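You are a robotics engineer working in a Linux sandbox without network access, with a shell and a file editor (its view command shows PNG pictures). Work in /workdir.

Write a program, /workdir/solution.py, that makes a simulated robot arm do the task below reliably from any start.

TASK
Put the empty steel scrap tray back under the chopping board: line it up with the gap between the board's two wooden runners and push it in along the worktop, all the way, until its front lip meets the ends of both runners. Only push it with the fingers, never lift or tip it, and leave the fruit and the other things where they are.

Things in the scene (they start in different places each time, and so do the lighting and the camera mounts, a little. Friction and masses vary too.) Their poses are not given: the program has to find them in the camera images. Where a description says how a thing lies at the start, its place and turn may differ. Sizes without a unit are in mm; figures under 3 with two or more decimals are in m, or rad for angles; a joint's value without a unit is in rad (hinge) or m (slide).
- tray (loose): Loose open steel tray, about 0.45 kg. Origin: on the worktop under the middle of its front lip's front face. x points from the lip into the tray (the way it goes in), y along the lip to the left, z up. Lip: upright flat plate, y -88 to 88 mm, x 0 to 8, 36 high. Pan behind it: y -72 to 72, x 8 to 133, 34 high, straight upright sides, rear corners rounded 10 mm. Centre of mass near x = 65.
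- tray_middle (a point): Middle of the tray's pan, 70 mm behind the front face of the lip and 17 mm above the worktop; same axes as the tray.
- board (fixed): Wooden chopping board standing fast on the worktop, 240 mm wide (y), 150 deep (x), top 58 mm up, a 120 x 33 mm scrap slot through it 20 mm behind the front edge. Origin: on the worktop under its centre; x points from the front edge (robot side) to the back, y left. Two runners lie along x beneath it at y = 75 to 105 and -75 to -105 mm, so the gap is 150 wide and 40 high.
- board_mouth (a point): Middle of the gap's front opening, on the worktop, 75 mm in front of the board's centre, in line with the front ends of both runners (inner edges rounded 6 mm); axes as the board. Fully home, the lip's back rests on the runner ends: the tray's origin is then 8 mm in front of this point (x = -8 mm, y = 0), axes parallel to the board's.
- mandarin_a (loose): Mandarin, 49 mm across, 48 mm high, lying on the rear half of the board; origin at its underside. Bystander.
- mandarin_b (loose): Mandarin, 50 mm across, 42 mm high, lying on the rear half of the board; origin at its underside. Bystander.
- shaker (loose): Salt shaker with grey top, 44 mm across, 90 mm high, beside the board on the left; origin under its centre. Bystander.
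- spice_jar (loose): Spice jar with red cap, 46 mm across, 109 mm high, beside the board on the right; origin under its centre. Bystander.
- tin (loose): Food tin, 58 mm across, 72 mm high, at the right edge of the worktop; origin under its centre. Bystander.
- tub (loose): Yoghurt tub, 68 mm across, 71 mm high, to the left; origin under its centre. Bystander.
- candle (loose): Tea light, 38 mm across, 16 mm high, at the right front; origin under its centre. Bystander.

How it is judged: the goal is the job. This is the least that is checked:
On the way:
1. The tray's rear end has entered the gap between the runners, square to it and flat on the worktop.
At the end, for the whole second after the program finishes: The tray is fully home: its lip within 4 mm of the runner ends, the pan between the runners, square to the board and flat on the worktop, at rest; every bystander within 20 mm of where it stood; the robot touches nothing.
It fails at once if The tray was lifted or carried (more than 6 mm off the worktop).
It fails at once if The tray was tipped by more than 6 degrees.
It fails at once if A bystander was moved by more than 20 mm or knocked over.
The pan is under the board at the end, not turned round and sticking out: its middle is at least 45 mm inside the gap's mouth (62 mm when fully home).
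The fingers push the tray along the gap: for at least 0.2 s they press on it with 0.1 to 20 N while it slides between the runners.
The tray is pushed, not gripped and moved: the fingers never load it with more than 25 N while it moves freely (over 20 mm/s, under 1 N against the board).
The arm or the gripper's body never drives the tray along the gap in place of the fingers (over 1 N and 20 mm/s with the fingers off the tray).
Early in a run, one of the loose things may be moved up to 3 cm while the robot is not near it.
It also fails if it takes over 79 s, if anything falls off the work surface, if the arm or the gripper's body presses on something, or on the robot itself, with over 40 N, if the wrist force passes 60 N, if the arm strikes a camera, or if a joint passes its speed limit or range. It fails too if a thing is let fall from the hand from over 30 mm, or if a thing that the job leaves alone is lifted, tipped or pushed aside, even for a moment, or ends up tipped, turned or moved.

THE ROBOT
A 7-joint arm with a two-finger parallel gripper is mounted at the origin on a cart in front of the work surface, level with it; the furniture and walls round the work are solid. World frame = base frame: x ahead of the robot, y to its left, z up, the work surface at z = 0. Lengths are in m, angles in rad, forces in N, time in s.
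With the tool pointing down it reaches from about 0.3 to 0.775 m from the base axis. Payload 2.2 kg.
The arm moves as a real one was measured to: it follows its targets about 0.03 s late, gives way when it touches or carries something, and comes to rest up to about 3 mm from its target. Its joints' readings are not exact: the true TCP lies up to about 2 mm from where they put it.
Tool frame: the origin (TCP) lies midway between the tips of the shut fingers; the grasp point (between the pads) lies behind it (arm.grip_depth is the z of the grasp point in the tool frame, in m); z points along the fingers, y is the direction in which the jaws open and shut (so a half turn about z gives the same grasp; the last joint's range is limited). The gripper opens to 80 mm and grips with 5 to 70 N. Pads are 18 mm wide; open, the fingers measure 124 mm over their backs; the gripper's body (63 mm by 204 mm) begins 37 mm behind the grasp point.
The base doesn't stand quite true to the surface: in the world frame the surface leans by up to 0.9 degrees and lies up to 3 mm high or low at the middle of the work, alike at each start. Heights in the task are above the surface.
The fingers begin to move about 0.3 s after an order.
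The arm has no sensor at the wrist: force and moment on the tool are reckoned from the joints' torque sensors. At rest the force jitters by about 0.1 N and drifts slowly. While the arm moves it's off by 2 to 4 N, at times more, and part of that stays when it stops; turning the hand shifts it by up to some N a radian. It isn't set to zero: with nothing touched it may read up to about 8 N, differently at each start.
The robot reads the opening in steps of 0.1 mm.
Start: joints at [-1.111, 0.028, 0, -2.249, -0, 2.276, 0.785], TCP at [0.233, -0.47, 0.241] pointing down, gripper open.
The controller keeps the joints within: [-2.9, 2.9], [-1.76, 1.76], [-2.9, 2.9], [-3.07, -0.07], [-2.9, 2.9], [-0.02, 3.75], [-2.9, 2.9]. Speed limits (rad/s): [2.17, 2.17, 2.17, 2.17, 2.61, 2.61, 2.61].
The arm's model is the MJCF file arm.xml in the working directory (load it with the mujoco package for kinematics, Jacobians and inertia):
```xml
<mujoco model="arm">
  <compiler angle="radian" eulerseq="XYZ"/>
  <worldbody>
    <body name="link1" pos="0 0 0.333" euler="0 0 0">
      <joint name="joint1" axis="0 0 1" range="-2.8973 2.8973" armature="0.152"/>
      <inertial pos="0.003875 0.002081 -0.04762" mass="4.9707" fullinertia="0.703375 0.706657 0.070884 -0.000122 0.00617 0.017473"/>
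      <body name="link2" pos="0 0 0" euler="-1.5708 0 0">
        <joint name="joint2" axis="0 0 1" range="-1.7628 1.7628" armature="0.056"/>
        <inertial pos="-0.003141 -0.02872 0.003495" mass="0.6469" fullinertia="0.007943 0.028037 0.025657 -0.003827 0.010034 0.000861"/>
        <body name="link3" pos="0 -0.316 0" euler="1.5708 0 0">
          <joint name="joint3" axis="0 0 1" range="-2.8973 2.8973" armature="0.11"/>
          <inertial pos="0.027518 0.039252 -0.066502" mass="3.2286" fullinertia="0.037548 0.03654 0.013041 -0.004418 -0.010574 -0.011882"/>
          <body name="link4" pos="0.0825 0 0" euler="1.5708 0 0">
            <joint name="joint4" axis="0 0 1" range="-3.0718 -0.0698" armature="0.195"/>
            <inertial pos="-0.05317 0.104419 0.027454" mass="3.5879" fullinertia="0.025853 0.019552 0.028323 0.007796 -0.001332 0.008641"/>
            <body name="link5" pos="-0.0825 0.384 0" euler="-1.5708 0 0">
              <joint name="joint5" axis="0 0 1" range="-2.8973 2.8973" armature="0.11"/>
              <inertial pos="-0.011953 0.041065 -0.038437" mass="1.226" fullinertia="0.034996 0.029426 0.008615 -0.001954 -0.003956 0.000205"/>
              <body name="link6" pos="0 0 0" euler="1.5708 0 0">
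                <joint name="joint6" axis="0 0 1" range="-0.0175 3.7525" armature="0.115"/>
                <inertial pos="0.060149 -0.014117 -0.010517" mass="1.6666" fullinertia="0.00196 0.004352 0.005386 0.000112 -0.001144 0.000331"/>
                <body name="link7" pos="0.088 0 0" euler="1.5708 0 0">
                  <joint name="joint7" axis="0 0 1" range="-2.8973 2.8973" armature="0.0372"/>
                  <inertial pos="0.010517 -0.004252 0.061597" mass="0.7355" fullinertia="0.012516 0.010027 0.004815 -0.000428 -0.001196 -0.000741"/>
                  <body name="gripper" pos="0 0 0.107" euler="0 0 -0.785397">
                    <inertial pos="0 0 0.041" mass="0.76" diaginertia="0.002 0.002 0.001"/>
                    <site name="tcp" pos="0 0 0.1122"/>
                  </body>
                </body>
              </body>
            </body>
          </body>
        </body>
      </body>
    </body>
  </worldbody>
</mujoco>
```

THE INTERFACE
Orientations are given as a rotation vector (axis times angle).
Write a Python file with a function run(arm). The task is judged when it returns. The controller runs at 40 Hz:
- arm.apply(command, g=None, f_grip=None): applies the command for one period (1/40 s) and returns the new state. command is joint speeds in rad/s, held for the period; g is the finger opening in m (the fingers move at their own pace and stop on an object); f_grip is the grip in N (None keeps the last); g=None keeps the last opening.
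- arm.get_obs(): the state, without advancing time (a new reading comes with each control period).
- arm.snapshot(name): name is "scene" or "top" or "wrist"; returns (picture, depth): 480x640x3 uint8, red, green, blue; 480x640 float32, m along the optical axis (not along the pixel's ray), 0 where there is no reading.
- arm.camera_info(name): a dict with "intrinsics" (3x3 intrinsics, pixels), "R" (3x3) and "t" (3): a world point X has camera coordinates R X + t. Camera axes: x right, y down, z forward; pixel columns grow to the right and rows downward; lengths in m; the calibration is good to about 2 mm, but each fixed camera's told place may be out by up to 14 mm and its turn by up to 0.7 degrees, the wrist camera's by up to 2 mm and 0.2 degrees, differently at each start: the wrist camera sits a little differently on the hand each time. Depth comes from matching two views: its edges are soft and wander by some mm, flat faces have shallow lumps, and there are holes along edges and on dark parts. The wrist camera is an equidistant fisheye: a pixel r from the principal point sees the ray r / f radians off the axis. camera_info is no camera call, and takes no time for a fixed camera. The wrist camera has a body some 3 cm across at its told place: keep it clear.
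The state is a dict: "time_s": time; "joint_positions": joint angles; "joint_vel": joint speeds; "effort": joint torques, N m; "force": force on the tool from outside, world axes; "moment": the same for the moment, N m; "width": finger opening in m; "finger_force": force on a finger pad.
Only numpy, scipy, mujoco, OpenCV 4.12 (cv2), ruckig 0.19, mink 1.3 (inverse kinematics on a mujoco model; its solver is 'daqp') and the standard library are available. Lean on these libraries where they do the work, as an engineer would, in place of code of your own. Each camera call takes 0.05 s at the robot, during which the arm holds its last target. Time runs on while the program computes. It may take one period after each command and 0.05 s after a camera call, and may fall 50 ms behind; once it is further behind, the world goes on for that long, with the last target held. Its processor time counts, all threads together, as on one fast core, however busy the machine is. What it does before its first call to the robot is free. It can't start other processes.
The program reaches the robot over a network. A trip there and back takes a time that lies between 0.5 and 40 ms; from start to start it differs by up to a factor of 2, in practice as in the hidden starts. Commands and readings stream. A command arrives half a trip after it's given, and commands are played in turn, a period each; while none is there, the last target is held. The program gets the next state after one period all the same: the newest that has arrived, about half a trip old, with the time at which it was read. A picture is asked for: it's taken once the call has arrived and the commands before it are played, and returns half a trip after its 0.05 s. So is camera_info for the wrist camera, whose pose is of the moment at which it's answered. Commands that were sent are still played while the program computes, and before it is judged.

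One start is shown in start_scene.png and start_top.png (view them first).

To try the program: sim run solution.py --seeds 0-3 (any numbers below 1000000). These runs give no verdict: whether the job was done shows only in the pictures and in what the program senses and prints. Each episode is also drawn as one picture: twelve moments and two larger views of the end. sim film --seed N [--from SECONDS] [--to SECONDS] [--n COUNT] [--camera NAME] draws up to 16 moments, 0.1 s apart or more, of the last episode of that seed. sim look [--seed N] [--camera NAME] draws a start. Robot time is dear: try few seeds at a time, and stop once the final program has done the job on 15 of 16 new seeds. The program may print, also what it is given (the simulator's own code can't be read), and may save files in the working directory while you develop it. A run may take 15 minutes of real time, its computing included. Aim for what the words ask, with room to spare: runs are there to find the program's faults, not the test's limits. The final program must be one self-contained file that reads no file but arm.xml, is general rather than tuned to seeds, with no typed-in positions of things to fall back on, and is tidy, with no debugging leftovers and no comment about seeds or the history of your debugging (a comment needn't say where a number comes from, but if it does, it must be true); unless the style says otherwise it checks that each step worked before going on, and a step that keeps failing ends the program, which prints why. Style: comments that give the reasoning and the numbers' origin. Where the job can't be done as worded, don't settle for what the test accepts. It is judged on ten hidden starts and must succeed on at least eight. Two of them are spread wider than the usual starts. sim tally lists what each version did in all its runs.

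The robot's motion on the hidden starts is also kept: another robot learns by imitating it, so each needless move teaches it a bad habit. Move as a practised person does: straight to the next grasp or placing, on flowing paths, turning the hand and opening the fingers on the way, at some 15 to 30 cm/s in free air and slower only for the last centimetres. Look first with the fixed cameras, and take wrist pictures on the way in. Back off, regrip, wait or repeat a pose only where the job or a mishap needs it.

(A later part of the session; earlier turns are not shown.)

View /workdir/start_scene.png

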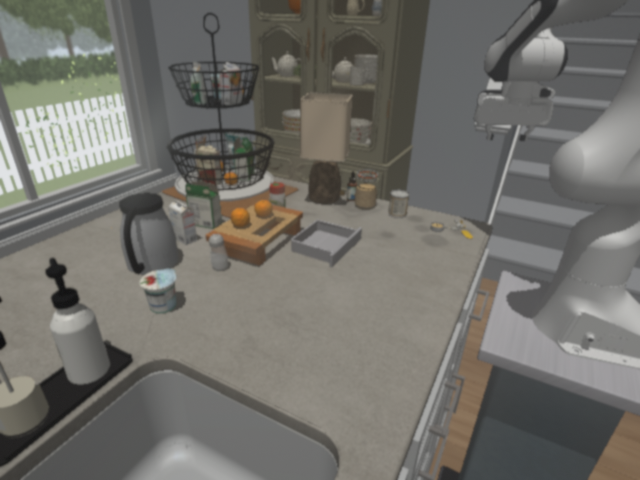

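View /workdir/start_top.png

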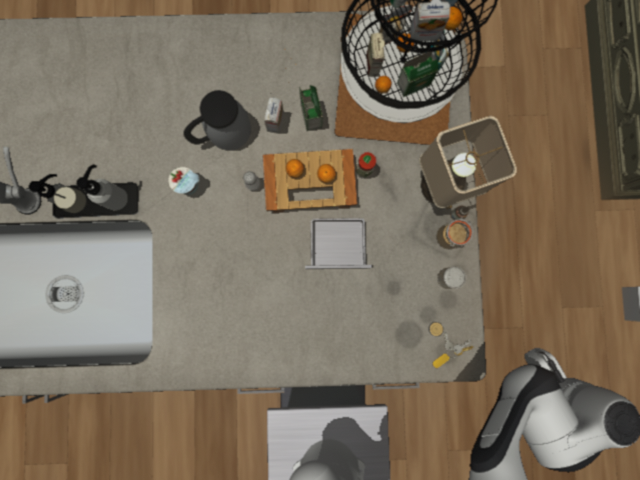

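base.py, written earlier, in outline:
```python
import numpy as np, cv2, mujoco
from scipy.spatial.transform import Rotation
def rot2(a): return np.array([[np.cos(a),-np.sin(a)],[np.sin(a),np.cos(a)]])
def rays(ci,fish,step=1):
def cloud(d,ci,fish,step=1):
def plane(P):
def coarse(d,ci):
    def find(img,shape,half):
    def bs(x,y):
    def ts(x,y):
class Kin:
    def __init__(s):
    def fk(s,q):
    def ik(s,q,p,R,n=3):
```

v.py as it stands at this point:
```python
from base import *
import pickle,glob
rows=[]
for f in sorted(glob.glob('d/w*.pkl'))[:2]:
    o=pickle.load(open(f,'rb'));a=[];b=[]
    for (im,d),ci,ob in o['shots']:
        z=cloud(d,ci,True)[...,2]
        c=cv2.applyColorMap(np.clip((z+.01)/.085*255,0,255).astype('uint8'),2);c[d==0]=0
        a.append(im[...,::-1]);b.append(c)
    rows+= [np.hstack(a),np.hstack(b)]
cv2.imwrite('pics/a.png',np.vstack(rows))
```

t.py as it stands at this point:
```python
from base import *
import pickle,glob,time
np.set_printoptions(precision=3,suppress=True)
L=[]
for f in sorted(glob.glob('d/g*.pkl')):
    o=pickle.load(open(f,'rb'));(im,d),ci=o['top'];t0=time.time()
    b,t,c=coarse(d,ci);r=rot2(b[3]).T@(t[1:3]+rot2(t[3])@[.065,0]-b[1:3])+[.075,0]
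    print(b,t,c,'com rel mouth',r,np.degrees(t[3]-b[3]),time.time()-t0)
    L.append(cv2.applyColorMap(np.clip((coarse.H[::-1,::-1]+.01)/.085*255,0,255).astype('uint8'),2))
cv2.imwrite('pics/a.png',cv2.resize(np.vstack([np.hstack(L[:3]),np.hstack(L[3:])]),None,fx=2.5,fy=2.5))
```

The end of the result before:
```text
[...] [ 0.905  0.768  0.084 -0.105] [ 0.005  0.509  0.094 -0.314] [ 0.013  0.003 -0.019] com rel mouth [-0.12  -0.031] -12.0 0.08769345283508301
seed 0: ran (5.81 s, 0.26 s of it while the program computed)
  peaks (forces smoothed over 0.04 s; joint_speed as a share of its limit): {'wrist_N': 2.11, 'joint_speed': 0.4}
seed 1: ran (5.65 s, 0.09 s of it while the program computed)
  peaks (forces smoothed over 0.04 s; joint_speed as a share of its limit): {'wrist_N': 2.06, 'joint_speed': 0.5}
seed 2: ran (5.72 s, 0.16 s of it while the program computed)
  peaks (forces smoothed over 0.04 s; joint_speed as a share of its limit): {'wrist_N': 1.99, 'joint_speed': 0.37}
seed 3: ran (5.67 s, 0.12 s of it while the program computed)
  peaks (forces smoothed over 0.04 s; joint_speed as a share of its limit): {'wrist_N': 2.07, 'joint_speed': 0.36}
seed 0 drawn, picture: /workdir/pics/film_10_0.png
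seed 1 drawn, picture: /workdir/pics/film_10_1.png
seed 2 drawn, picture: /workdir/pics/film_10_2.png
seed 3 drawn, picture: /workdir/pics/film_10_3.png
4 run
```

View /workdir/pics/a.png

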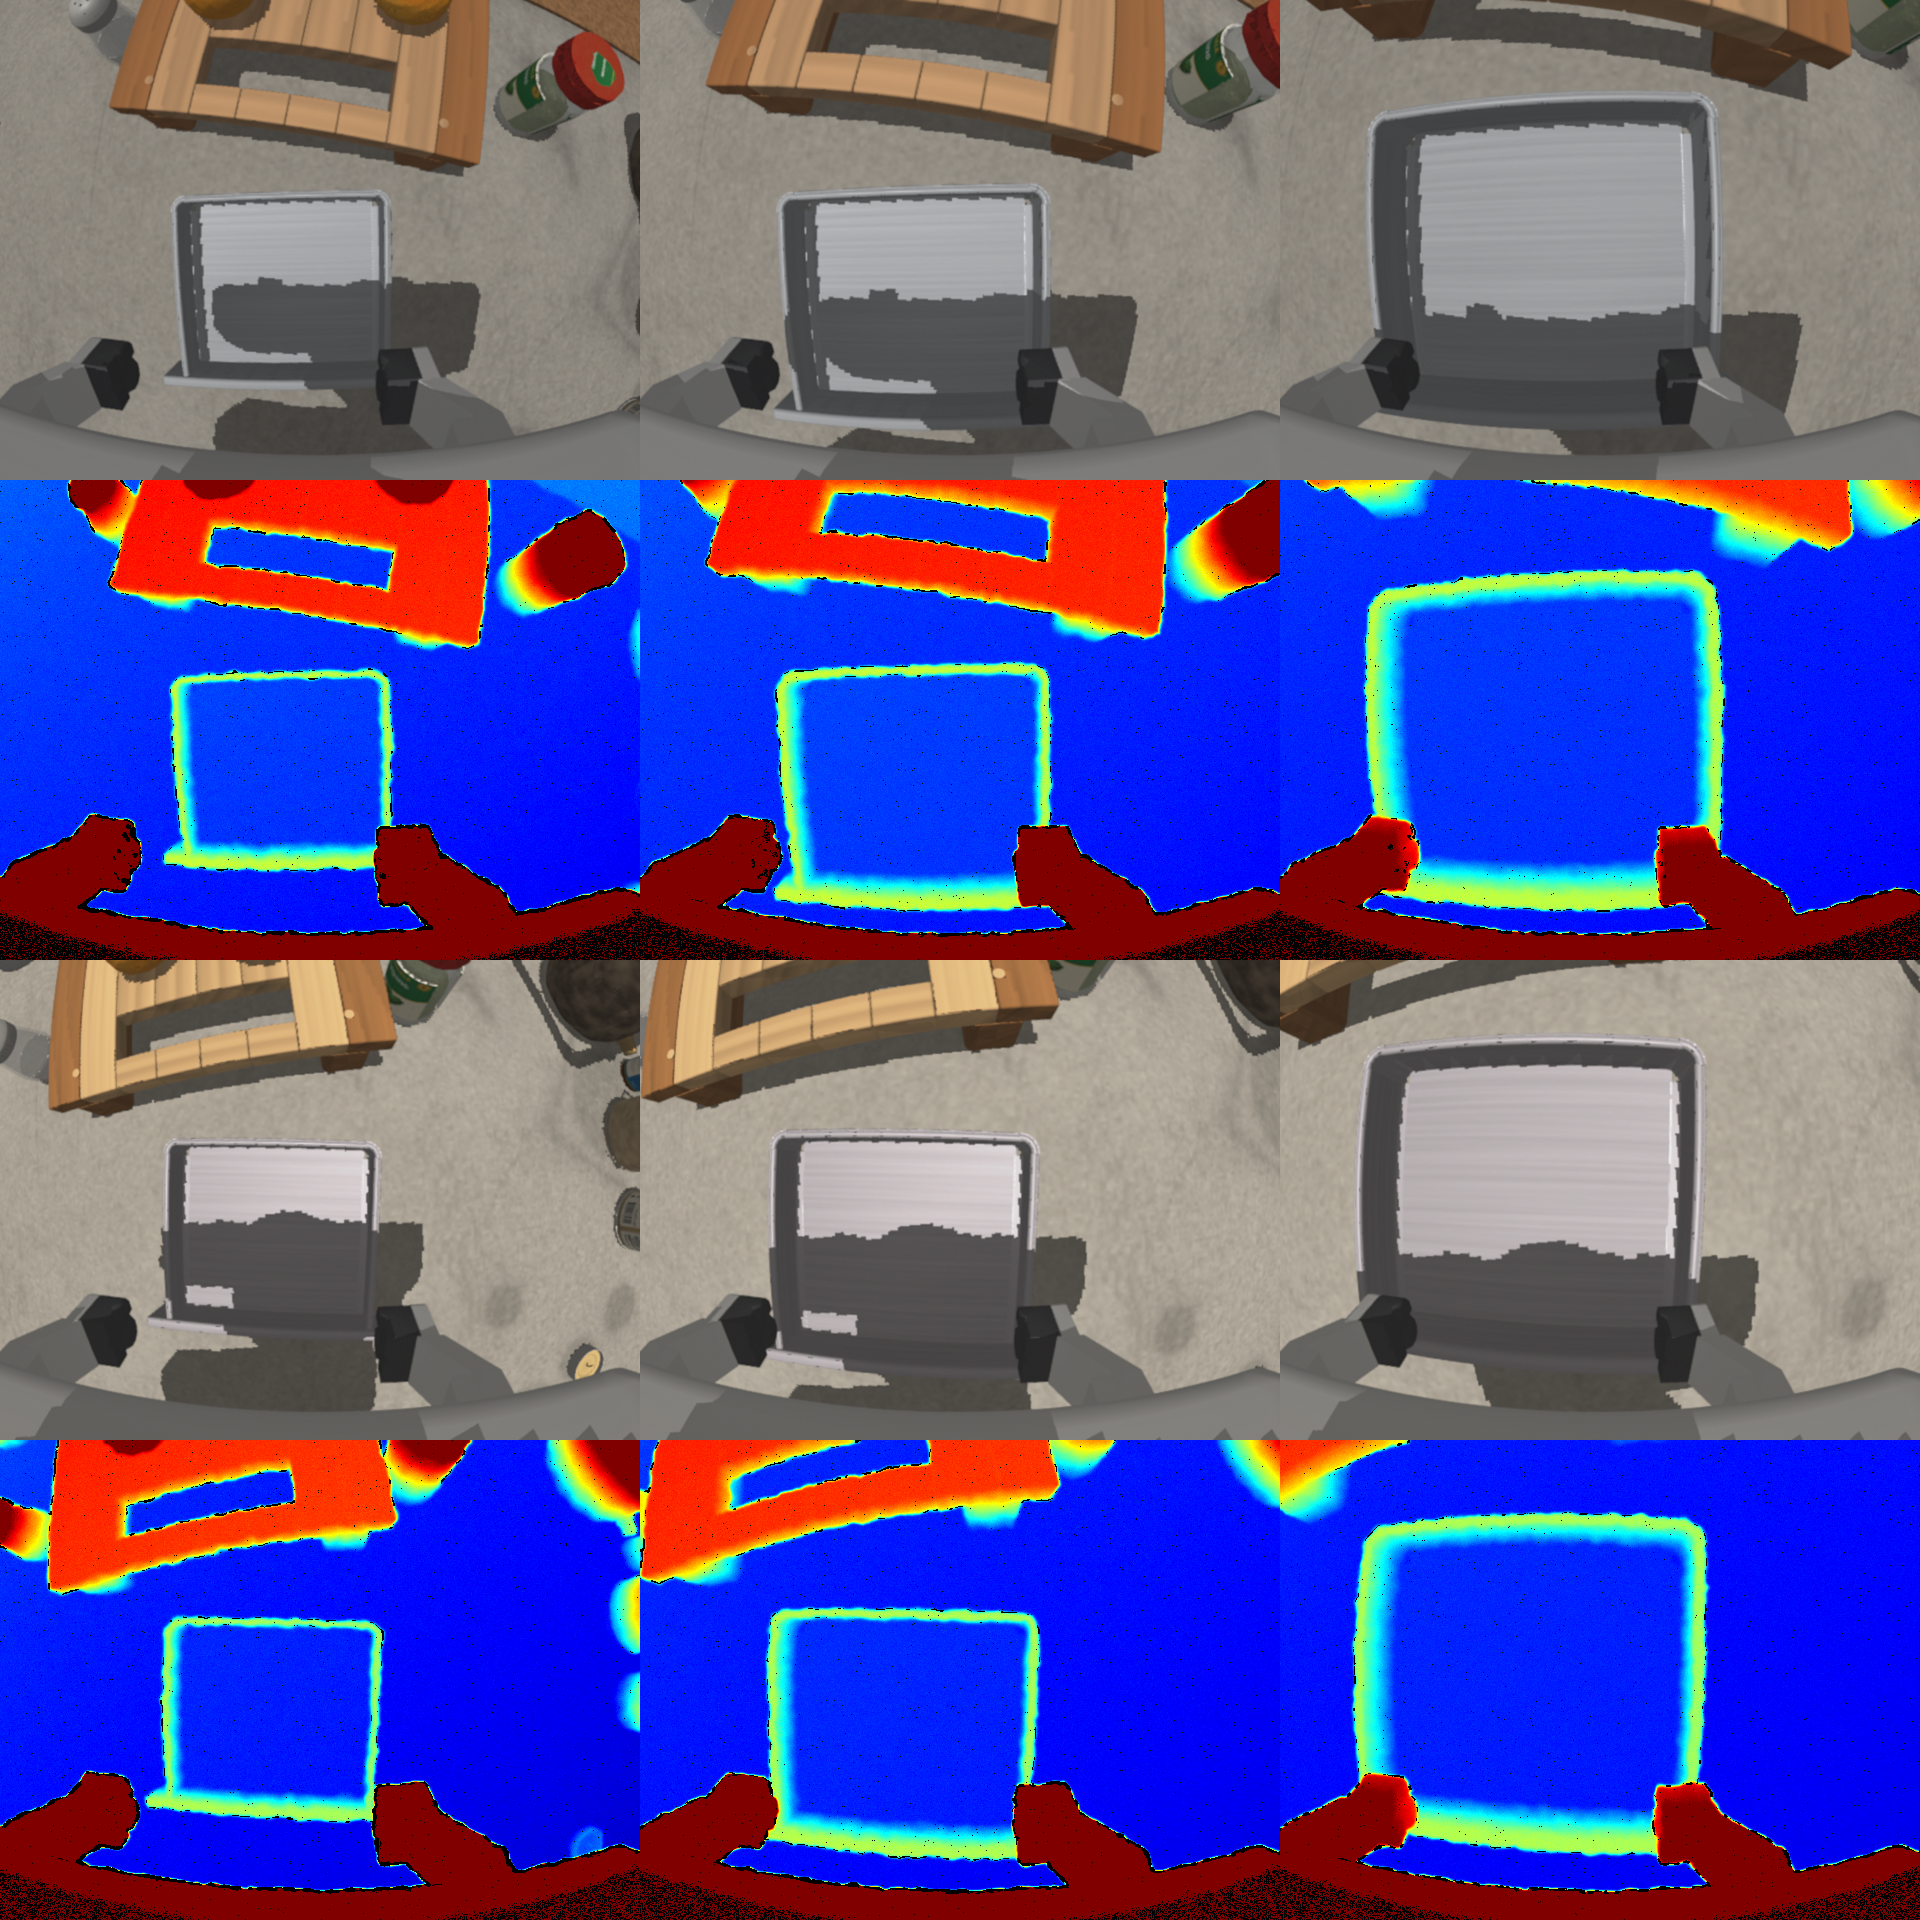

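```bash
cd /workdir; cat > v.py <<'E'
from base import *
import pickle,glob
np.set_printoptions(precision=2,suppress=True,linewidth=150)
k=Kin();rows=[]
for n,f in enumerate(sorted(glob.glob('d/w*.pkl'))):
    o=pickle.load(open(f,'rb'));a=[]
    for (im,d),ci,ob in o['shots']:
        P=cloud(d,ci,True)[d>0];c=plane(P[::20]);h=P[:,2]-P[:,:2]@c[:2]-c[2];print(c*1e3)
        t=o['t'];q=(P[:,:2]-t[1:3])@rot2(t[3]);m=(h>.01)&(h<.065);I=np.zeros((640,640,3),'u1')
        u=(320-q[m,1]*2000).astype(int);v=(580-q[m,0]*2000).astype(int);ok=(u>=0)&(u<640)&(v>=0)&(v<640)
        I[v[ok],u[ok]]=cv2.applyColorMap((h[m][ok]/.065*255).astype('u1')[:,None],2)[:,0];a.append(I)
    if n<1:rows.append(np.hstack(a))
    if n==0:
        p,R=k.fk(ob['joint_positions']);T=(P-p)@R;T=T[(T[:,2]<.003)&(abs(T[:,0])<.02)&(abs(T[:,1])<.07)&(T[:,2]>-.045)];a=[]
        for i,j in((1,2),(1,0),(0,2)):
            I=np.zeros((640,640,3),'u1');I[::45]=50;I[:,5::45]=50;I[(315+T[:,j]*4500).astype(int),(320+T[:,i]*4500).astype(int)]=255;a.append(I)
        rows.append(np.hstack(a))
        for x,q,ob in o['log'][::6]:
            p,R=k.fk(ob['joint_positions']);print(ob['time_s'],(p-x[:3])*1e3,(ob['joint_positions']-q)*1e3,ob['force'])
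cv2.imwrite('pics/a.png',np.vstack(rows))
E
python v.py
```

View /workdir/pics/a.png

```text
[10.18  6.53 -2.51]
[6.3  6.83 0.26]
[5.43 7.59 0.33]
0.1833 [ 0.02 -0.03  0.02] [-0.03  0.91  0.01  1.63  0.05 -2.47 -0.03] [ 1.23  1.5  -1.74]
0.3333 [-0.63 -1.58  0.3 ] [-1.62  3.14 -0.81  5.08  0.09 -2.92  0.42] [ 0.11 -0.39 -2.14]
0.4833 [-1.28 -3.98 -0.11] [-4.49 10.01 -1.21 13.21  0.15 -6.84 -0.58] [ 0.47  0.79 -3.39]
0.6333 [-1.8  -5.44  0.49] [ -6.71  12.33  -1.45  18.07  -0.27 -10.87  -0.95] [ 0.05  0.46 -2.16]
0.7833 [-2.72 -7.07  1.04] [-10.36  13.95  -1.36  21.86  -2.31 -14.7   -1.49] [-1.02  1.58 -1.72]
0.9333 [-3.36 -8.37  1.22] [-14.26  14.54  -0.67  23.15  -5.89 -16.66  -0.84] [-1.5  -0.06 -2.86]
1.0833 [-3.88 -8.86  1.63] [-18.43  11.4    0.44  20.78  -6.52 -17.86  -2.06] [-1.92  0.4  -2.74]
1.2333 [-4.53 -8.89  1.85] [-22.25   5.79   1.8   15.24  -5.9  -17.7   -5.74] [-2.3   0.03 -3.14]
1.3833 [-5.52 -8.44  2.44] [-24.77  -3.58   3.36   6.59  -3.15 -17.06  -9.37] [-1.8   1.8  -3.88]
1.5333 [-6.54 -6.88  3.53] [-24.48 -15.54   5.98  -4.02   4.58 -16.49 -11.86] [-4.86  0.3  -3.15]
1.6833 [-7.08 -6.09  2.22] [-23.82 -17.72   8.38 -12.32   9.22  -9.12 -13.22] [-4.33 -0.43 -3.07]
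1.8333 [-6.3  -4.86  2.13] [-24.95 -17.9   13.94 -14.7    8.12  -6.05  -8.91] [-4.84  0.43 -3.61]
1.9833 [-5.6  -3.66  1.75] [-21.89 -16.22  14.21 -15.53   3.78  -3.11  -0.53] [-4.04 -0.55 -4.3 ]
2.1333 [-4.4  -2.49  1.17] [-17.31 -12.37  12.31 -13.47  -1.3   -0.8    4.55] [-4.2  -0.   -4.31]
2.2833 [-2.99 -1.69  0.83] [-14.09  -8.44  10.54  -9.57  -9.78  -0.36  10.57] [-4.21  0.9  -3.94]
2.4333 [-1.65 -0.7   0.48] [-11.64  -4.6    9.82  -5.3  -10.03  -0.4   10.49] [-5.23 -0.91 -3.07]
2.5833 [-0.61 -0.04  0.35] [-10.    -1.92   9.28  -1.71  -9.44  -1.02   9.45] [-4.08 -1.08 -3.57]
2.7333 [-0.23 -0.06  0.39] [-9.28 -1.22  8.55 -0.49 -8.66 -1.3   8.15] [-5.29 -1.89 -4.32]
2.9333 [-0.23 -0.33  0.33] [-6.65 -1.18  5.64 -0.49 -6.53 -1.3   6.13] [-4.88 -1.67 -4.07]
3.0833 [-0.48 -0.36  5.9 ] [ -8.16 -13.95   6.89  -0.11  -7.74 -16.04   7.32] [-4.25 -1.3  -2.28]
3.2333 [-1.23 -0.18  6.5 ] [ -6.46 -17.44   5.32  -1.93  -7.31 -20.9    7.21] [-4.47 -1.41 -2.92]
3.3833 [-1.06 -0.45 -2.13] [-6.35  3.    4.78 -2.37 -8.18  3.87  7.06] [-4.58 -0.91 -4.71]
3.5333 [ 0.98 -0.39 -1.68] [-6.75  6.    5.18  1.55 -7.68  8.35  6.48] [-5.56 -0.16 -4.23]
3.7333 [ 1.57 -0.06  1.97] [-5.8  -1.63  4.57  4.33 -7.46 -5.08  6.92] [-4.48 -1.06 -4.84]
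3.8833 [3.82 0.01 7.76] [ -2.25 -12.4    0.47  13.84  -8.1  -32.82   8.24] [-2.86 -1.53 -1.67]
4.0333 [ 1.33 -0.38  2.16] [  5.02  -4.07  -6.51   6.18  -7.55 -16.12   8.79] [-5.81 -1.29 -4.33]
4.1833 [-0.67 -0.37 -3.22] [ 3.11  7.8  -4.12 -0.36 -7.24  8.85  8.13] [-5.78 -0.35 -5.24]
[10.43  6.18 -4.2 ]
[ 7.63  6.32 -1.9 ]
[ 7.54  7.24 -1.85]
[ 9.98  4.35 -5.34]
[ 8.28  2.83 -3.45]
[ 9.4   2.45 -3.94]
[10.4   3.54 -6.67]
[ 8.01  3.54 -4.38]
[ 7.44  5.01 -4.06]
```

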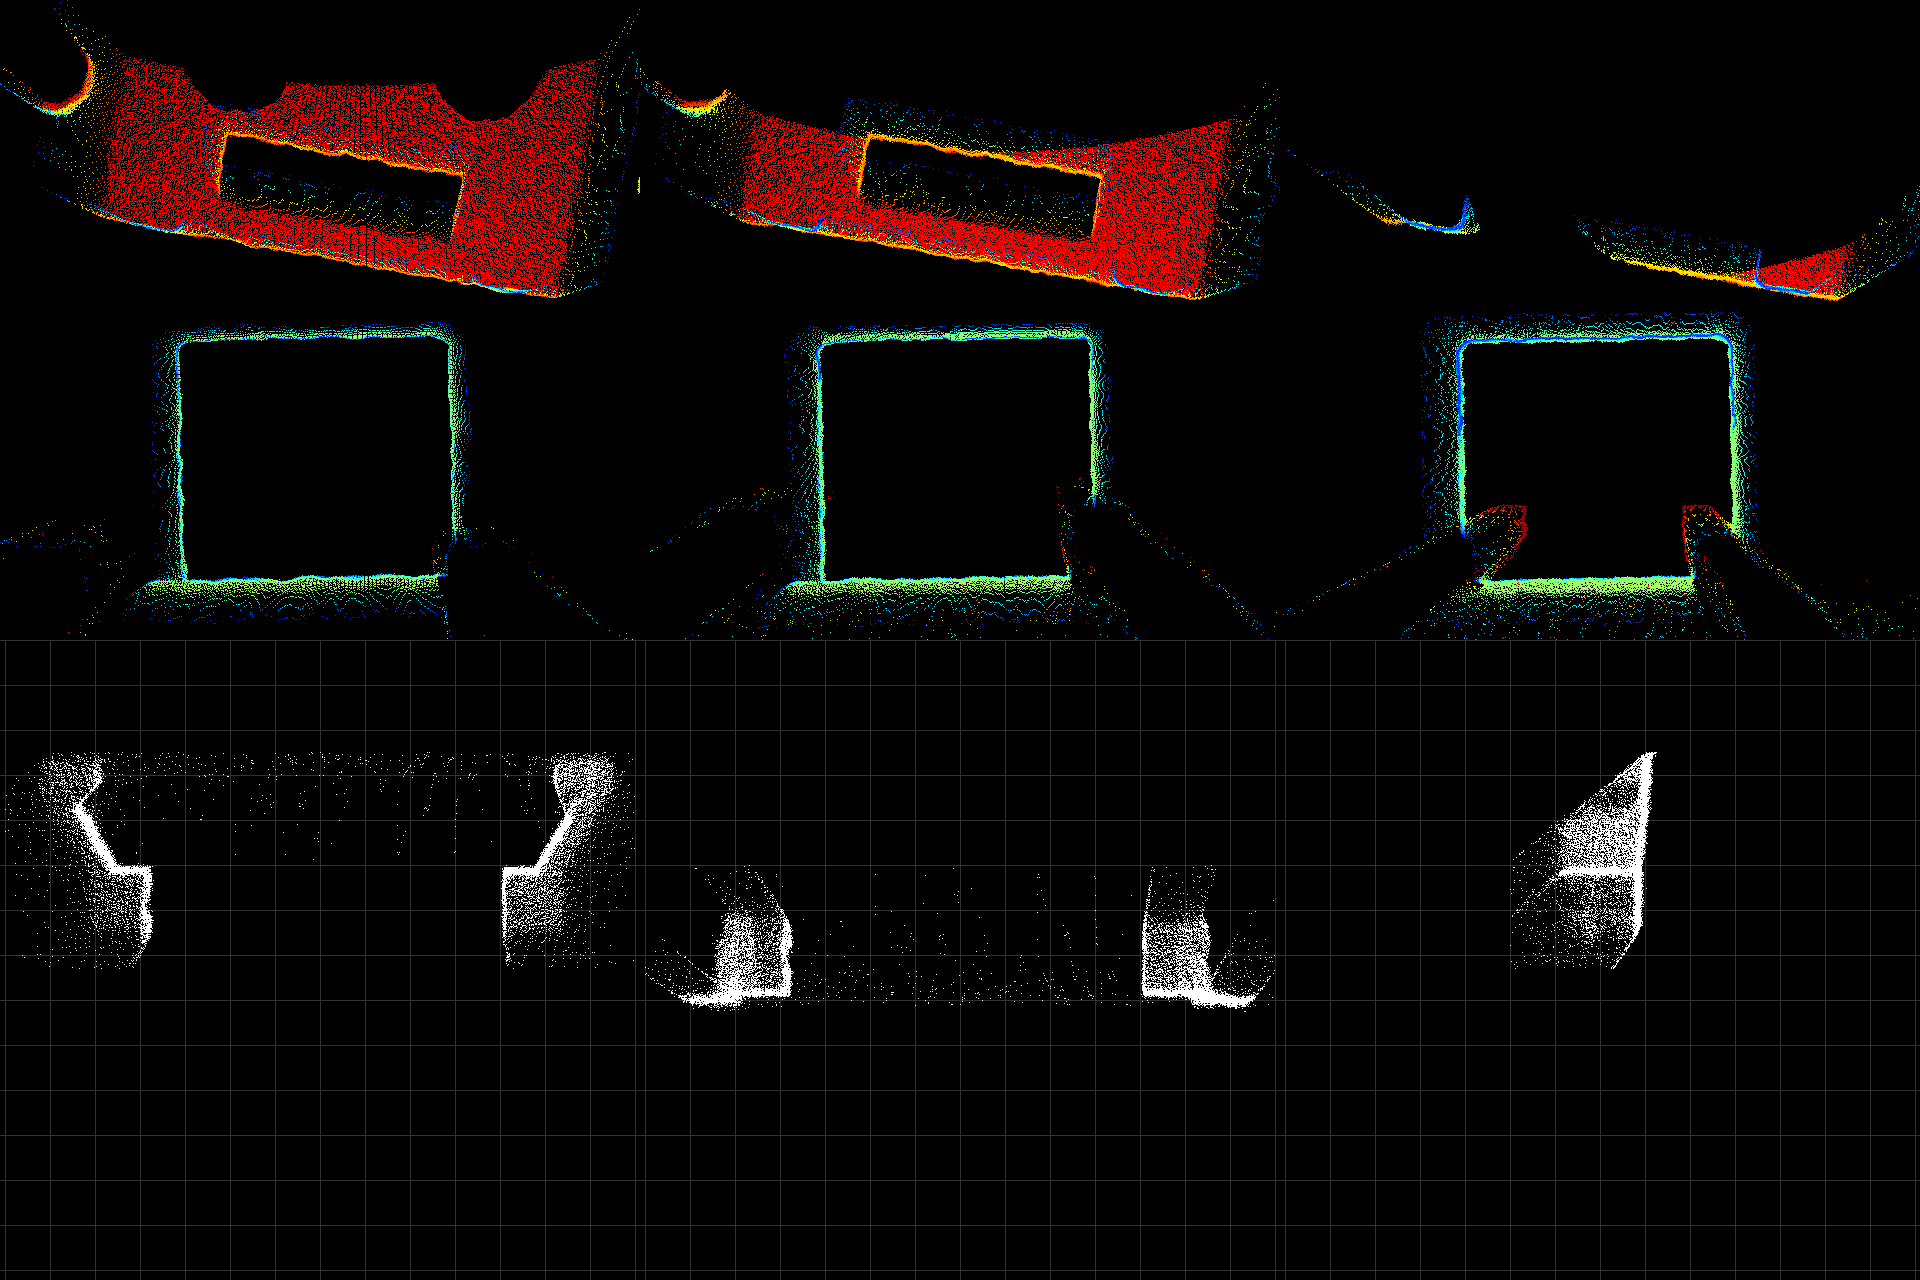

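```bash
cd /workdir; cat > solution.py <<'E'
"""Push the scrap tray home under the chopping board.

The top camera finds board and tray roughly; one wrist picture on the way in
measures both. Two open fingers on the lip then steer the tray onto the gap's
axis and slide it home in one stroke. If it lies too far to the side for that,
one pad first nudges it across by its side wall. The jaws never close.

Units are m, rad, N and s. A planar pose is (x, y, yaw). A hand pose is
(x, y, height above the worktop, yaw, tilt).
"""
import cv2
import mujoco
import numpy as np
from scipy.spatial.transform import Rotation

DT = 1 / 40

# Sizes from the task. The tray's frame is moved to its centre of mass (65 mm
# behind the lip's front), which the pushing model works about; the board's
# frame is at the mouth of the gap.
LIP_FRONT, LIP_BACK, PAN_REAR = -0.065, -0.057, 0.068
LIP_HALF, PAN_HALF, CORNER = 0.088, 0.072, 0.010
WALL = 0.003            # not given; measured in wrist depth pictures
BOARD_DEPTH, BOARD_HALF = 0.150, 0.120
SLOT_NEAR, SLOT_FAR, SLOT_HALF = 0.020, 0.053, 0.060
HOME_X = -LIP_BACK      # the lip's back on the runner ends
ENTRY_X = 0.003 - PAN_REAR  # rear end 3 mm in: the rounded corners are still clear

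# Upright faces: (axis of the normal, its sign, place on that axis, from, to).
TRAY_FACES = np.array([
    (0, -1, LIP_FRONT, -LIP_HALF, LIP_HALF),
    (0, +1, LIP_BACK, -LIP_HALF, LIP_HALF),
    (0, -1, PAN_REAR - WALL, CORNER - PAN_HALF, PAN_HALF - CORNER),
    (0, +1, PAN_REAR, CORNER - PAN_HALF, PAN_HALF - CORNER),
    (1, -1, PAN_HALF - WALL, LIP_BACK, PAN_REAR - CORNER),
    (1, +1, PAN_HALF, LIP_BACK, PAN_REAR - CORNER),
    (1, +1, WALL - PAN_HALF, LIP_BACK, PAN_REAR - CORNER),
    (1, -1, -PAN_HALF, LIP_BACK, PAN_REAR - CORNER)])
BOARD_FACES = np.array([
    (0, -1, 0.0, -BOARD_HALF, BOARD_HALF),
    (0, +1, SLOT_NEAR, -SLOT_HALF, SLOT_HALF),
    (0, -1, SLOT_FAR, -SLOT_HALF, SLOT_HALF),
    (1, -1, SLOT_HALF, SLOT_NEAR, SLOT_FAR),
    (1, +1, -SLOT_HALF, SLOT_NEAR, SLOT_FAR)])

# The hand leans back so that its body and the camera, which rides 72 mm ahead
# of the fingers, clear the board and the fruit at the end of the push. More
# lean would bring joint 6 to its limit when the tray lies close to the robot.
TILT = 0.30
TIP_AHEAD = 0.009 * np.cos(TILT)    # front edge of an 18 mm pad, from the TCP
PAD_Y = 0.040           # each pad's face from the TCP, jaws fully open
PUSH_H = 0.016          # below half the tray's height, so it slides and can't tip
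CLEAR_H = 0.052         # the leaning fingertips pass 13 mm over the 36 mm lip
STAND_OFF = 0.008       # covers the errors of the camera and the arm on landing

# Pushing model: a slowly pushed tray moves along the force and turns at
# moment / GYRATION^2. The radius is that of a pan standing on its edges.
GYRATION = 0.068
MAX_SLANT = 0.45        # sideways / forward travel asked of the fingers' friction
MAX_PRESSURE_Y = 0.050  # the centre of pressure may lie this far along the lip...
MAX_HAND_Y = 0.022      # ...with the hand shifted this far, so it stays between the fingers

FREE_SPEED, LANDING_SPEED, STEER_SPEED, SLIDE_SPEED, SEAT_SPEED = 0.28, 0.14, 0.055, 0.10, 0.018
BUMP_FORCE = 13.0       # above the tray's drag (under 3 N) plus the reading's error (4 N or more)
SEAT_FORCE = 5.0        # rise over the sliding force that means the lip has met the runners
MAX_STROKES = 6


class Failure(Exception):
    """A step that could not be done; its text says why."""


# ---------------------------------------------------------------- planar poses

def rot(angle):
    c, s = np.cos(angle), np.sin(angle)
    return np.array([[c, -s], [s, c]])


def compose(frame, pose):
    """A pose given in `frame`, expressed in the frame's parent."""
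    return np.r_[frame[:2] + rot(frame[2]) @ pose[:2], frame[2] + pose[2]]


def relative(frame, pose):
    """The inverse of compose."""
    return np.r_[(pose[:2] - frame[:2]) @ rot(frame[2]), pose[2] - frame[2]]


def points_in(frame, xy):
    return (xy - frame[:2]) @ rot(frame[2])


def arc_chord(yaw, turn):
    """Complex factor from travel in the body frame to displacement, along an arc."""
    return np.exp(1j * (yaw + turn / 2)) * np.sinc(turn / (2 * np.pi))


def follow_arc(pose, forward, sideways, turn):
    """The pose reached by a constant twist. Takes arrays of twists too."""
    step = (forward + 1j * sideways) * arc_chord(pose[2], turn)
    return np.array([pose[0] + step.real, pose[1] + step.imag, pose[2] + turn])


# ------------------------------------------------------------------ perception

CELL = 0.004            # raster for the rough search; about 1.5 top-camera pixels
TEMPLATE_YAWS = np.radians(np.arange(-81, 82, 3))


def board_template(x, y):
    """Positive on the board's top, negative in the slot and on a band round it."""
    top = (abs(x - BOARD_DEPTH / 2) < BOARD_DEPTH / 2) & (abs(y) < BOARD_HALF)
    top &= ~((x > SLOT_NEAR) & (x < SLOT_FAR) & (abs(y) < SLOT_HALF))
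    region = (abs(x - BOARD_DEPTH / 2) < BOARD_DEPTH / 2 + 0.015) & (abs(y) < BOARD_HALF + 0.015)
    return (2.0 * top - region) / top.sum()


def tray_template(x, y):
    """A ridge filter along the rim and the lip: zero mean, so lumps in depth cancel."""
    to_rim = abs(np.maximum(abs(x - (LIP_BACK + PAN_REAR - WALL) / 2) - (PAN_REAR - WALL - LIP_BACK) / 2,
                            abs(y) - (PAN_HALF - WALL)))
    to_lip = np.hypot(x - LIP_BACK, np.maximum(abs(y) - LIP_HALF, 0))
    narrow, wide = (np.exp(-0.5 * (np.minimum(to_rim, to_lip) / s) ** 2) for s in (CELL, 3 * CELL))
    return narrow / narrow.sum() - wide / wide.sum()


class Template:
    """A shape drawn at every search yaw, about its point (centre_x, 0)."""

    def __init__(self, shape, centre_x, radius):
        self.centre_x, self.half = centre_x, int(radius / CELL)
        grid = np.moveaxis(np.mgrid[-self.half:self.half + 1, -self.half:self.half + 1], 0, -1) * CELL
        turned = (grid @ rot(yaw) + (centre_x, 0) for yaw in TEMPLATE_YAWS)
        self.images = [shape(p[..., 0], p[..., 1]).astype(np.float32) for p in turned]

    def search(self, xy, values, guess, reach, yaw_reach):
        """Best (pose, score) near `guess`, in a map of the mean of `values` over each cell."""
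        middle = self.half + int(reach / CELL)
        size = 2 * middle + 1
        corner = compose(guess, [self.centre_x, 0, 0])[:2] - middle * CELL
        cells = np.round((xy - corner) / CELL).astype(int)
        inside = ((cells >= 0) & (cells < size)).all(axis=1)
        index = cells[inside] @ (size, 1)
        total, count = (cv2.GaussianBlur(np.bincount(index, w, size * size).reshape(size, size)
                                         .astype(np.float32), (0, 0), 0.6) for w in (values[inside], None))
        image = total / (count + 1e-3)
        best, best_score = guess, -np.inf
        for i in np.flatnonzero(abs(TEMPLATE_YAWS - guess[2]) <= yaw_reach):
            _, score, _, (col, row) = cv2.minMaxLoc(cv2.matchTemplate(image, self.images[i], cv2.TM_CCORR))
            if score > best_score:
                centre = corner + (np.array([row, col]) + self.half) * CELL
                best, best_score = compose(np.r_[centre, TEMPLATE_YAWS[i]], [-self.centre_x, 0, 0]), score
        return best, best_score


class View:
    """One depth picture as points on the worktop's plane (xy) with heights above it (h)."""

    def __init__(self, depth, info, fisheye):
        step = 2 if fisheye else 1      # the wrist camera is close: every other pixel is 1 mm
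        row, col = np.nonzero(depth[::step, ::step])
        row, col = row * step, col * step
        k = info["intrinsics"]
        x, y = (col - k[0, 2]) / k[0, 0], (row - k[1, 2]) / k[1, 1]
        if fisheye:
            angle = np.maximum(np.hypot(x, y), 1e-9)
            x, y = np.array([x, y]) * np.tan(angle) / angle
        points = (np.c_[x, y, np.ones_like(x)] * depth[row, col, None] - info["t"]) @ info["R"]
        # Keep what lies in front of the robot, within reach plus the board's own size.
        points = points[(points[:, 0] > 0.2) & (points[:, 0] < 1.0) & (abs(points[:, 1]) < 0.5)]
        self.eye = -info["t"] @ info["R"]
        self.plane = self.fit_plane(points[::15])
        self.xy = points[:, :2]
        self.h = points[:, 2] - self.xy @ self.plane[:2] - self.plane[2]

    @staticmethod
    def fit_plane(points):
        """(a, b, c) of the worktop z = a x + b y + c; the band narrows to drop all else."""
        points = points[abs(points[:, 2]) < 0.04]
        if len(points) < 200:
            raise Failure("the worktop is not in the depth picture")
        design = np.c_[points[:, :2], np.ones(len(points))]
        plane = np.array([0, 0, np.median(points[:, 2])])
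        for band in (0.02, 0.01, 0.005, 0.003):
            near = abs(points[:, 2] - design @ plane) < band
            plane = np.linalg.lstsq(design[near], points[near, 2], rcond=None)[0]
        return plane

    def off_board(self, board, margin):
        x, y = points_in(board, self.xy).T
        return (x < -margin) | (abs(y) > BOARD_HALF + margin)

    def fit_faces(self, chosen, faces, pose):
        """Fit the faces turned to the camera to the chosen points.

        Returns the pose and the length of face that the points bear out. The
        gate shrinks to shed the stray points that soft depth edges leave.
        """
        xy = self.xy[chosen]
        eye = points_in(pose, self.eye[:2])
        faces = faces[(eye[faces[:, 0].astype(int)] - faces[:, 2]) * faces[:, 1] > -WALL / 2]
        axis = faces[:, 0].astype(int)
        rows = np.arange(len(xy))
        for gate in (0.014, 0.010, 0.007, 0.005, 0.004, 0.003, 0.003, 0.003):
            p = points_in(pose, xy)
            error, along = p[:, axis] - faces[:, 2], p[:, 1 - axis]
            distance = np.where((along > faces[:, 3]) & (along < faces[:, 4]), abs(error), np.inf)
            face = distance.argmin(axis=1)
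            weight = np.clip(1 - (distance[rows, face] / gate) ** 2, 0, None) ** 2
            normal = np.eye(2)[axis[face]]
            jac = np.c_[normal, normal[:, 1] * p[:, 0] - normal[:, 0] * p[:, 1]]
            # The damping leaves a direction that no face pins down as it was.
            hessian = (jac.T * weight) @ jac + np.diag([3, 3, 0.01])
            pose = compose(pose, np.linalg.solve(hessian, (jac.T * weight) @ error[rows, face]))
        bins = np.floor(along[rows, face] / 0.005) + 1000 * face
        counts = np.unique(bins[weight > 0.5], return_counts=True)[1]
        return pose, 0.005 * np.count_nonzero(counts >= 3)


class Eyes:
    """Finds board and tray, by depth alone: shadows hide the steel's edges in colour."""

    def __init__(self, arm):
        self.arm = arm
        self.board_shape = Template(board_template, BOARD_DEPTH / 2, 0.165)
        self.tray_shape = Template(tray_template, 0.0, 0.135)

    def view(self, camera):
        _, depth = self.arm.snapshot(camera)
        return View(depth, self.arm.camera_info(camera), fisheye=camera == "wrist")

    def search_board(self, view, guess, reach, yaw_reach):
        # Raised is over half the board's 58 mm; the hand, higher than the fruit, is left out.
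        low = view.h < 0.12
        return self.board_shape.search(view.xy[low], 1.0 * (view.h[low] > 0.03), guess, reach, yaw_reach)

    def search_tray(self, view, board, guess, reach, yaw_reach):
        low = (view.h < 0.042) & view.off_board(board, 0.008)
        return self.tray_shape.search(view.xy[low], view.h[low], guess, reach, yaw_reach)

    def survey(self):
        """Rough (board, tray) from the top camera, searching all the arm can reach."""
        for _ in range(3):
            view = self.view("top")
            board, board_score = self.search_board(view, np.array([0.55, 0, 0]), 0.32, np.radians(42))
            tray, tray_score = self.search_tray(view, board, compose(board, [-0.15, 0, 0]), 0.14, np.radians(48))
            # True matches score about 0.9 and 0.005; accept half of that.
            if board_score > 0.45 and tray_score > 0.0025:
                return board, tray
        raise Failure("the top camera does not show the board with the tray in front of it")

    def measure_board(self, view, guess, search):
        """The board's pose from a wrist view, or None."""
        if search:      # the top camera's calibration alone can be 30 mm out
            guess, _ = self.search_board(view, guess, 0.045, np.radians(6))
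        # The slab's faces span heights 40 to 58 mm; the tray stays below them.
        pose, seen = view.fit_faces((view.h > 0.043) & (view.h < 0.054), BOARD_FACES, guess)
        return pose if seen > 0.15 else None

    def measure_tray(self, view, board, guess):
        """The tray's pose from a wrist view, or None."""
        mostly_out = relative(board, guess)[0] < -0.03
        if mostly_out:  # it may have been moved, or slid differently than planned
            guess, _ = self.search_tray(view, board, guess, 0.05, np.radians(21))
        walls = (view.h > 0.010) & (view.h < 0.028) & view.off_board(board, 0.003)
        pose, seen = view.fit_faces(walls, TRAY_FACES, guess)
        return pose if seen > (0.2 if mostly_out else 0.1) else None


# -------------------------------------------------------------------- planning
# Tray poses here are in the board's frame, and may be arrays of poses.

def plan_steering(tray):
    """The arc that squares the tray on the gap's axis by the time it enters.

    Returns its twist, where along the lip the push must centre, and the share
    of the two-finger push's ability that it needs (over 1: too much).
    """
    x, y, yaw = tray
    room = np.maximum(ENTRY_X - x, 0)
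    travel = (np.maximum(room, 0.015) - 1j * y) / arc_chord(yaw, -yaw)
    forward, sideways, turn = np.maximum(travel.real, 1e-4), travel.imag, -yaw
    pressure_y = (LIP_FRONT * sideways - GYRATION ** 2 * turn) / forward
    # With no room left, the rounded corners must take up the rear end's offset: trust them with 6 mm.
    rear_offset = abs(y + PAN_REAR * np.sin(yaw)) / (0.006 + room)
    demand = np.max([abs(sideways / forward) / MAX_SLANT, abs(pressure_y) / MAX_PRESSURE_Y, rear_offset], axis=0)
    return (forward, sideways, turn), pressure_y, demand


def foremost(tray):
    """How far the leading rear corner reaches towards the board."""
    x, _, yaw = tray
    return x + (PAN_REAR - CORNER) * np.cos(yaw) + (PAN_HALF - CORNER) * abs(np.sin(yaw)) + CORNER


def plan_nudge(tray):
    """The push on a side wall that leaves the least to steer: (twist, contact x).

    Contacts keep the finger clear of the lip's wing and of the rear corner.
    """
    lengths = np.arange(0.004, 0.1, 0.002)
    sideways, slant, contact_x = (a.ravel() for a in np.meshgrid(
        np.r_[-lengths, lengths], np.linspace(-0.3, 0.3, 7), np.linspace(-0.03, 0.04, 15)))
    forward = slant * abs(sideways)
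    turn = (contact_x * sideways + np.sign(sideways) * PAN_HALF * forward) / GYRATION ** 2
    after = follow_arc(tray, forward, sideways, turn)
    # Among equals, prefer a short push, square to the wall and near its middle.
    cost = plan_steering(after)[2] + 0.3 * abs(slant) + 2 * abs(contact_x) + 2 * abs(sideways)
    cost[foremost(after) > max(foremost(tray), -0.008)] = np.inf
    i = cost.argmin()
    return np.array([forward[i], sideways[i], turn[i]]), contact_x[i]


# ---------------------------------------------------------------------- motion

def hand_at(frame, x, y, height):
    """The hand pose at (x, y) in a planar frame, facing along the frame's x."""
    place = compose(frame, [x, y, 0])
    return np.array([place[0], place[1], height, place[2], TILT])


class Hand:
    """Streams smooth tool paths to the arm and watches the force."""

    def __init__(self, arm):
        self.arm = arm
        self.model = mujoco.MjModel.from_xml_path("arm.xml")
        self.data = mujoco.MjData(self.model)
        self.plane = np.zeros(3)
        self.state = arm.get_obs()
        self.q = np.array(self.state["joint_positions"])
        place, axes = self.tool(self.q)
        self.pose = np.r_[place, np.arctan2(axes[1, 0], axes[0, 0]), 0.0]

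    def tool(self, q):
        self.data.qpos[:] = q
        mujoco.mj_kinematics(self.model, self.data)
        mujoco.mj_comPos(self.model, self.data)
        return self.data.site_xpos[0].copy(), self.data.site_xmat[0].reshape(3, 3).copy()

    def set_plane(self, plane):
        """Measure heights from a new worktop plane, without moving."""
        self.pose[2] += (self.plane - plane) @ np.r_[self.pose[:2], 1]
        self.plane = plane

    def step(self, pose):
        """Command one period's move to `pose`, by damped least-squares IK."""
        place = np.r_[pose[:2], pose[2] + self.plane @ np.r_[pose[:2], 1]]
        axes = Rotation.from_euler("ZYX", [pose[3], -pose[4], np.pi]).as_matrix()
        q, jac = self.q.copy(), np.zeros((6, 7))
        for _ in range(3):
            now_place, now_axes = self.tool(q)
            mujoco.mj_jacSite(self.model, self.data, jac[:3], jac[3:], 0)
            error = np.r_[place - now_place, Rotation.from_matrix(axes @ now_axes.T).as_rotvec()]
            elbow = -0.02 * q[2] * np.eye(7)[2]     # the spare freedom keeps the elbow upright
            q += elbow + jac.T @ np.linalg.solve(jac @ jac.T + 1e-5 * np.eye(6), error - jac @ elbow)
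        low, high = self.model.jnt_range.T
        if (q < low + 0.02).any() or (q > high - 0.02).any() or abs(q - self.q).max() > 2.0 * DT:
            raise Failure("the path leaves the arm's joint range or speed limit")
        self.state = self.arm.apply((q - self.q) / DT, g=2 * PAD_Y)
        self.q, self.pose = q, pose.copy()

    def path(self, legs, blend):
        """Poses, one a period, along legs of (pose, speed).

        Averaging over `blend` seconds rounds the corners and ramps the speed.
        """
        poses = np.array([self.pose] + [pose for pose, _ in legs])
        steps = np.diff(poses, axis=0)
        # A turn counts as the travel of a point 0.1 m out, the end of the gripper's body.
        lengths = np.maximum(np.linalg.norm(steps[:, :3], axis=1), 0.1 * abs(steps[:, 3]))
        times = np.r_[0, np.cumsum(lengths / [speed for _, speed in legs] + 1e-6)]
        window = np.hanning(round(blend / DT) + 2)[1:-1]
        clock = np.arange(2 - len(window), times[-1] / DT + len(window)) * DT
        return np.array([np.convolve(np.interp(clock, times, column), window / window.sum(), "valid")
                         for column in poses.T]).T

    def move(self, legs, blend=0.3, stop=None):
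        """Follow the legs; False if `stop`, asked every period, cut the move short."""
        for pose in self.path(legs, blend):
            self.step(pose)
            if stop is not None and stop():
                return False
        return True

    def settle(self):
        """Let the arm, 0.03 s and a network trip behind, catch up before a picture."""
        for _ in range(3):
            self.step(self.pose)

    def measured(self):
        """Planar pose of the TCP by the joint readings."""
        place, axes = self.tool(self.state["joint_positions"])
        return np.r_[place[:2], np.arctan2(axes[1, 0], axes[0, 0])]

    def bump_guard(self):
        """A stop condition: the force has left its present reading, which has no true zero."""
        zero = np.array(self.state["force"])
        return lambda: np.linalg.norm(self.state["force"] - zero) > BUMP_FORCE


# --------------------------------------------------------------------- the job

class Job:
    def __init__(self, arm):
        self.eyes = Eyes(arm)       # first: its templates are drawn before the clock starts
        self.hand = Hand(arm)
        self.board, self.tray = self.eyes.survey()

    def tray_on_board(self):
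        return relative(self.board, self.tray)

    def overview_pose(self):
        """Where the wrist camera sees both the tray and the board's slot.

        It faces midway between their headings; the camera sits 23 mm to the right.
        """
        _, y, yaw = self.tray_on_board()
        return hand_at(compose(self.board, [-0.12, y / 2, yaw / 2]), 0, 0.02, 0.155)

    def look(self, first=False):
        """Measure the tray; on the first look the board and the worktop too."""
        for attempt in range(3):
            if attempt == 2:
                self.hand.move([(self.overview_pose() + [0, 0, 0.03, 0, 0], FREE_SPEED)])
            self.hand.settle()
            view = self.eyes.view("wrist")
            board = self.eyes.measure_board(view, self.board, search=True) if first else self.board
            if board is None:
                continue
            # The board's shift on the first look is the top camera's error, which the tray shares.
            tray = self.eyes.measure_tray(view, board, compose(board, self.tray_on_board()))
            if tray is not None:
                self.board, self.tray = board, tray
                if first:
                    self.hand.set_plane(view.plane)
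                x, y, yaw = self.tray_on_board()
                print(f"tray: {1e3 * (HOME_X - x):.1f} mm from home, {1e3 * y:.1f} mm off the axis, "
                      f"{np.degrees(yaw):.1f} deg askew")
                return
        raise Failure("the wrist camera cannot make out the tray and the board")

    def along_arc(self, twist, x, y):
        """Legs for a hand that stays at (x, y) on the tray while it follows the twist."""
        return [(hand_at(follow_arc(self.tray, *(share * np.array(twist))), x, y, PUSH_H), STEER_SPEED)
                for share in np.linspace(0, 1, 9)]

    def nudge(self):
        """Push the tray across with one pad flat on the outside of a side wall.

        The other finger hangs free over the pan. The hand ends above the lip,
        ready to look and to push.
        """
        twist, contact_x = plan_nudge(self.tray_on_board())
        side = np.sign(twist[1])
        # The leaning pad's middle, 9 mm up the finger, lies behind its tip.
        x, y = contact_x + 0.009 * np.sin(TILT), side * (PAD_Y - PAN_HALF)
        clear_y = y - side * STAND_OFF
        legs = [(hand_at(self.tray, x, clear_y, CLEAR_H), FREE_SPEED),
                (hand_at(self.tray, x, clear_y, PUSH_H), LANDING_SPEED)] + self.along_arc(twist, x, y)
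        if self.hand.move(legs, stop=self.hand.bump_guard()):
            self.tray = follow_arc(self.tray, *twist)
        else:
            print("the nudge met something hard")
        # Leave the wall before rising, or the pad's friction could raise that side.
        here = self.hand.pose
        away = compose(here[[0, 1, 3]], [0, -side * 0.006, 0])
        self.hand.move([(hand_at(away, 0, 0, here[2]), STEER_SPEED),
                        (hand_at(away, -0.008, 0, max(here[2], CLEAR_H)), LANDING_SPEED),
                        (hand_at(self.tray, LIP_FRONT - 0.005, 0, 0.068), 0.2)])

    def push(self):
        """Steer the tray into the gap by its lip and slide it on until it seats.

        The hand then withdraws to where it can see the lip's front.
        """
        hand = self.hand
        twist, pressure_y, _ = plan_steering(self.tray_on_board())
        x, y = LIP_FRONT - TIP_AHEAD, np.clip(pressure_y, -MAX_HAND_Y, MAX_HAND_Y)
        home = compose(self.board, [HOME_X, 0, 0])
        legs = [(hand_at(self.tray, x - STAND_OFF - 0.006, y, CLEAR_H), FREE_SPEED),
                (hand_at(self.tray, x - STAND_OFF, y, PUSH_H), LANDING_SPEED)]
        if self.tray_on_board()[0] < HOME_X - 0.05:
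            legs += self.along_arc(twist, x, y)
            # Keep to the slow pace until the rounded corners, 10 + 6 mm, are past.
            squared = relative(self.board, follow_arc(self.tray, *twist))[0]
            legs += [(hand_at(self.board, squared + x + 0.014, y, PUSH_H), STEER_SPEED),
                     (hand_at(home, x - 0.008, y, PUSH_H), SLIDE_SPEED)]
        # Aim past home, as the arm gives way; the force ends the move sooner.
        legs += [(hand_at(home, x + 0.012, y, PUSH_H), SEAT_SPEED)]

        bumped, resistance = hand.bump_guard(), []
        axis = rot(self.board[2])[:, 0]

        def to_go():
            return x - relative(home, hand.measured())[0]

        def seated_or_stuck():
            force = -np.dot(hand.state["force"][:2], axis)
            if to_go() > 0.004 or len(resistance) < 8:
                resistance.append(force)
                return bumped()
            return force > np.median(resistance[-8:]) + SEAT_FORCE or bumped()

        hand.move(legs, stop=seated_or_stuck)
        if to_go() > 0.004:
            print(f"the push stopped {1e3 * to_go():.0f} mm short")
        here = hand.pose
        grip = here[[0, 1, 3]]
        if here[2] < PUSH_H + 0.002:    # it got down behind the lip, so the tray came along
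            self.tray = compose(hand.measured(), [-x, -y, 0])
        # Back off level first, so that the fingers don't drag the lip upward.
        hand.move([(hand_at(grip, -0.015, 0, max(here[2], PUSH_H)), 0.08),
                   (hand_at(grip, -0.085, 0, 0.10), 0.2)])

    def is_home(self):
        """Check the lip against the board's front in one picture, so the arm's errors cancel."""
        if self.tray_on_board()[0] < HOME_X - 0.03:
            return False
        self.hand.settle()
        view = self.eyes.view("wrist")
        board = self.eyes.measure_board(view, self.board, search=False)
        tray = None if board is None else self.eyes.measure_tray(view, board, self.tray)
        if tray is None:
            return False
        x, _, yaw = relative(board, tray)
        gap = HOME_X - x + LIP_HALF * abs(np.sin(yaw))
        print(f"widest gap between lip and runner ends: {1e3 * gap:.1f} mm")
        return gap < 0.003      # 4 mm is allowed; 1 mm is kept for the measurement

    def run(self):
        self.hand.move([(self.overview_pose(), FREE_SPEED)], blend=0.7)
        self.look(first=True)
        for _ in range(MAX_STROKES):
            tray = self.tray_on_board()
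            # Once the rounded corners are in the gap, the runners do the steering.
            if plan_steering(tray)[2] > 1 and tray[0] + PAN_REAR < 0.012:
                self.nudge()
            else:
                self.push()
                if self.is_home():
                    return
                self.hand.move([(hand_at(self.tray, LIP_FRONT - 0.005, 0, 0.10), 0.2)]
                               if self.tray_on_board()[0] < -0.03 else [(self.hand.pose, FREE_SPEED)])
            self.look()
        raise Failure(f"the tray is still not home after {MAX_STROKES} strokes")


def run(arm):
    try:
        Job(arm).run()
        print("done: the tray is home")
    except Failure as reason:
        print(f"stopped: {reason}")
E
cat > t.py <<'E'
from solution import *
import solution as S,pickle,glob,time
np.set_printoptions(precision=2,suppress=True,linewidth=150)
U=np.array([1e3,1e3,57.3])
class A:
    def snapshot(s,n):return s.x[0]
    def camera_info(s,n):return s.x[1]
a=A();E=Eyes(a)
for f in sorted(glob.glob('d/w*.pkl')):
    o=pickle.load(open(f,'rb'));a.x=o['top'];t0=time.time();b,t=E.survey();print('top',b*U,t*U,relative(b,t)*U,time.time()-t0)
    for i,s in enumerate(o['shots']):
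        a.x=s;t0=time.time();v=E.view('wrist')
        if i<2:b1=E.measure_board(v,b,True)
        t1=E.measure_tray(v,b1,compose(b1,relative(b,t)));dt=time.time()-t0
        p=points_in(t1,v.xy[(v.h>.01)&(v.h<.028)])*1e3
        med=lambda m,j:np.median(p[m,j]).round(1) if m.any() else None
        w=[med((abs(p[:,0])<45)&(abs(p[:,1]-y)<3),1) for y in(69,-69)]+[med((abs(p[:,1])<45)&(abs(p[:,0]-x)<3),0) for x in(-57,65)]
        q=np.c_[v.xy,v.h][(v.h>.02)&(v.h<.04)];e=v.eye-[0,0,v.plane@np.r_[v.eye[:2],1]];q=e+(q-e)*((.058-e[2])/(q[:,2]-e[2]))[:,None];q=points_in(b1,q[:,:2])*1e3
        sil=[np.median(q[(q[:,0]>10)&(q[:,0]<70)&(abs(q[:,1]-y)<5),1]) for y in(120,-120)] if i<2 else []
        print(b1*U,t1*U,relative(b1,t1)*U,np.array(w,float),np.array(sil),round(dt,3),'demand',plan_steering(relative(b1,t1))[2].round(2))
    r=relative(b1,t1);tw,cx=plan_nudge(r);print('  nudge',tw*U,cx,follow_arc(r,*tw)*U)
E
OMP_NUM_THREADS=1 python t.py
```

```text
top [706.41  39.84  -6.  ] [593.23  31.52   6.  ] [-111.69  -20.11   12.  ] 0.20710325241088867
[694.65  38.37  -4.13] [591.57  32.11   7.28] [-102.37  -13.67   11.41] [ 68.6 -67.6 -56.7  63.8] [ 120.66 -118.35] 0.108 demand 0.57
Traceback (most recent call last):
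  File "/workdir/t.py", line 14, in <module>
    t1=E.measure_tray(v,b1,compose(b1,relative(b,t)));dt=time.time()-t0
                           ~~~~~~~^^^^^^^^^^^^^^^^^^
  File "/workdir/solution.py", line 82, in compose
    return np.r_[frame[:2] + rot(frame[2]) @ pose[:2], frame[2] + pose[2]]
                 ~~~~~^^^^
TypeError: 'NoneType' object is not subscriptable
```

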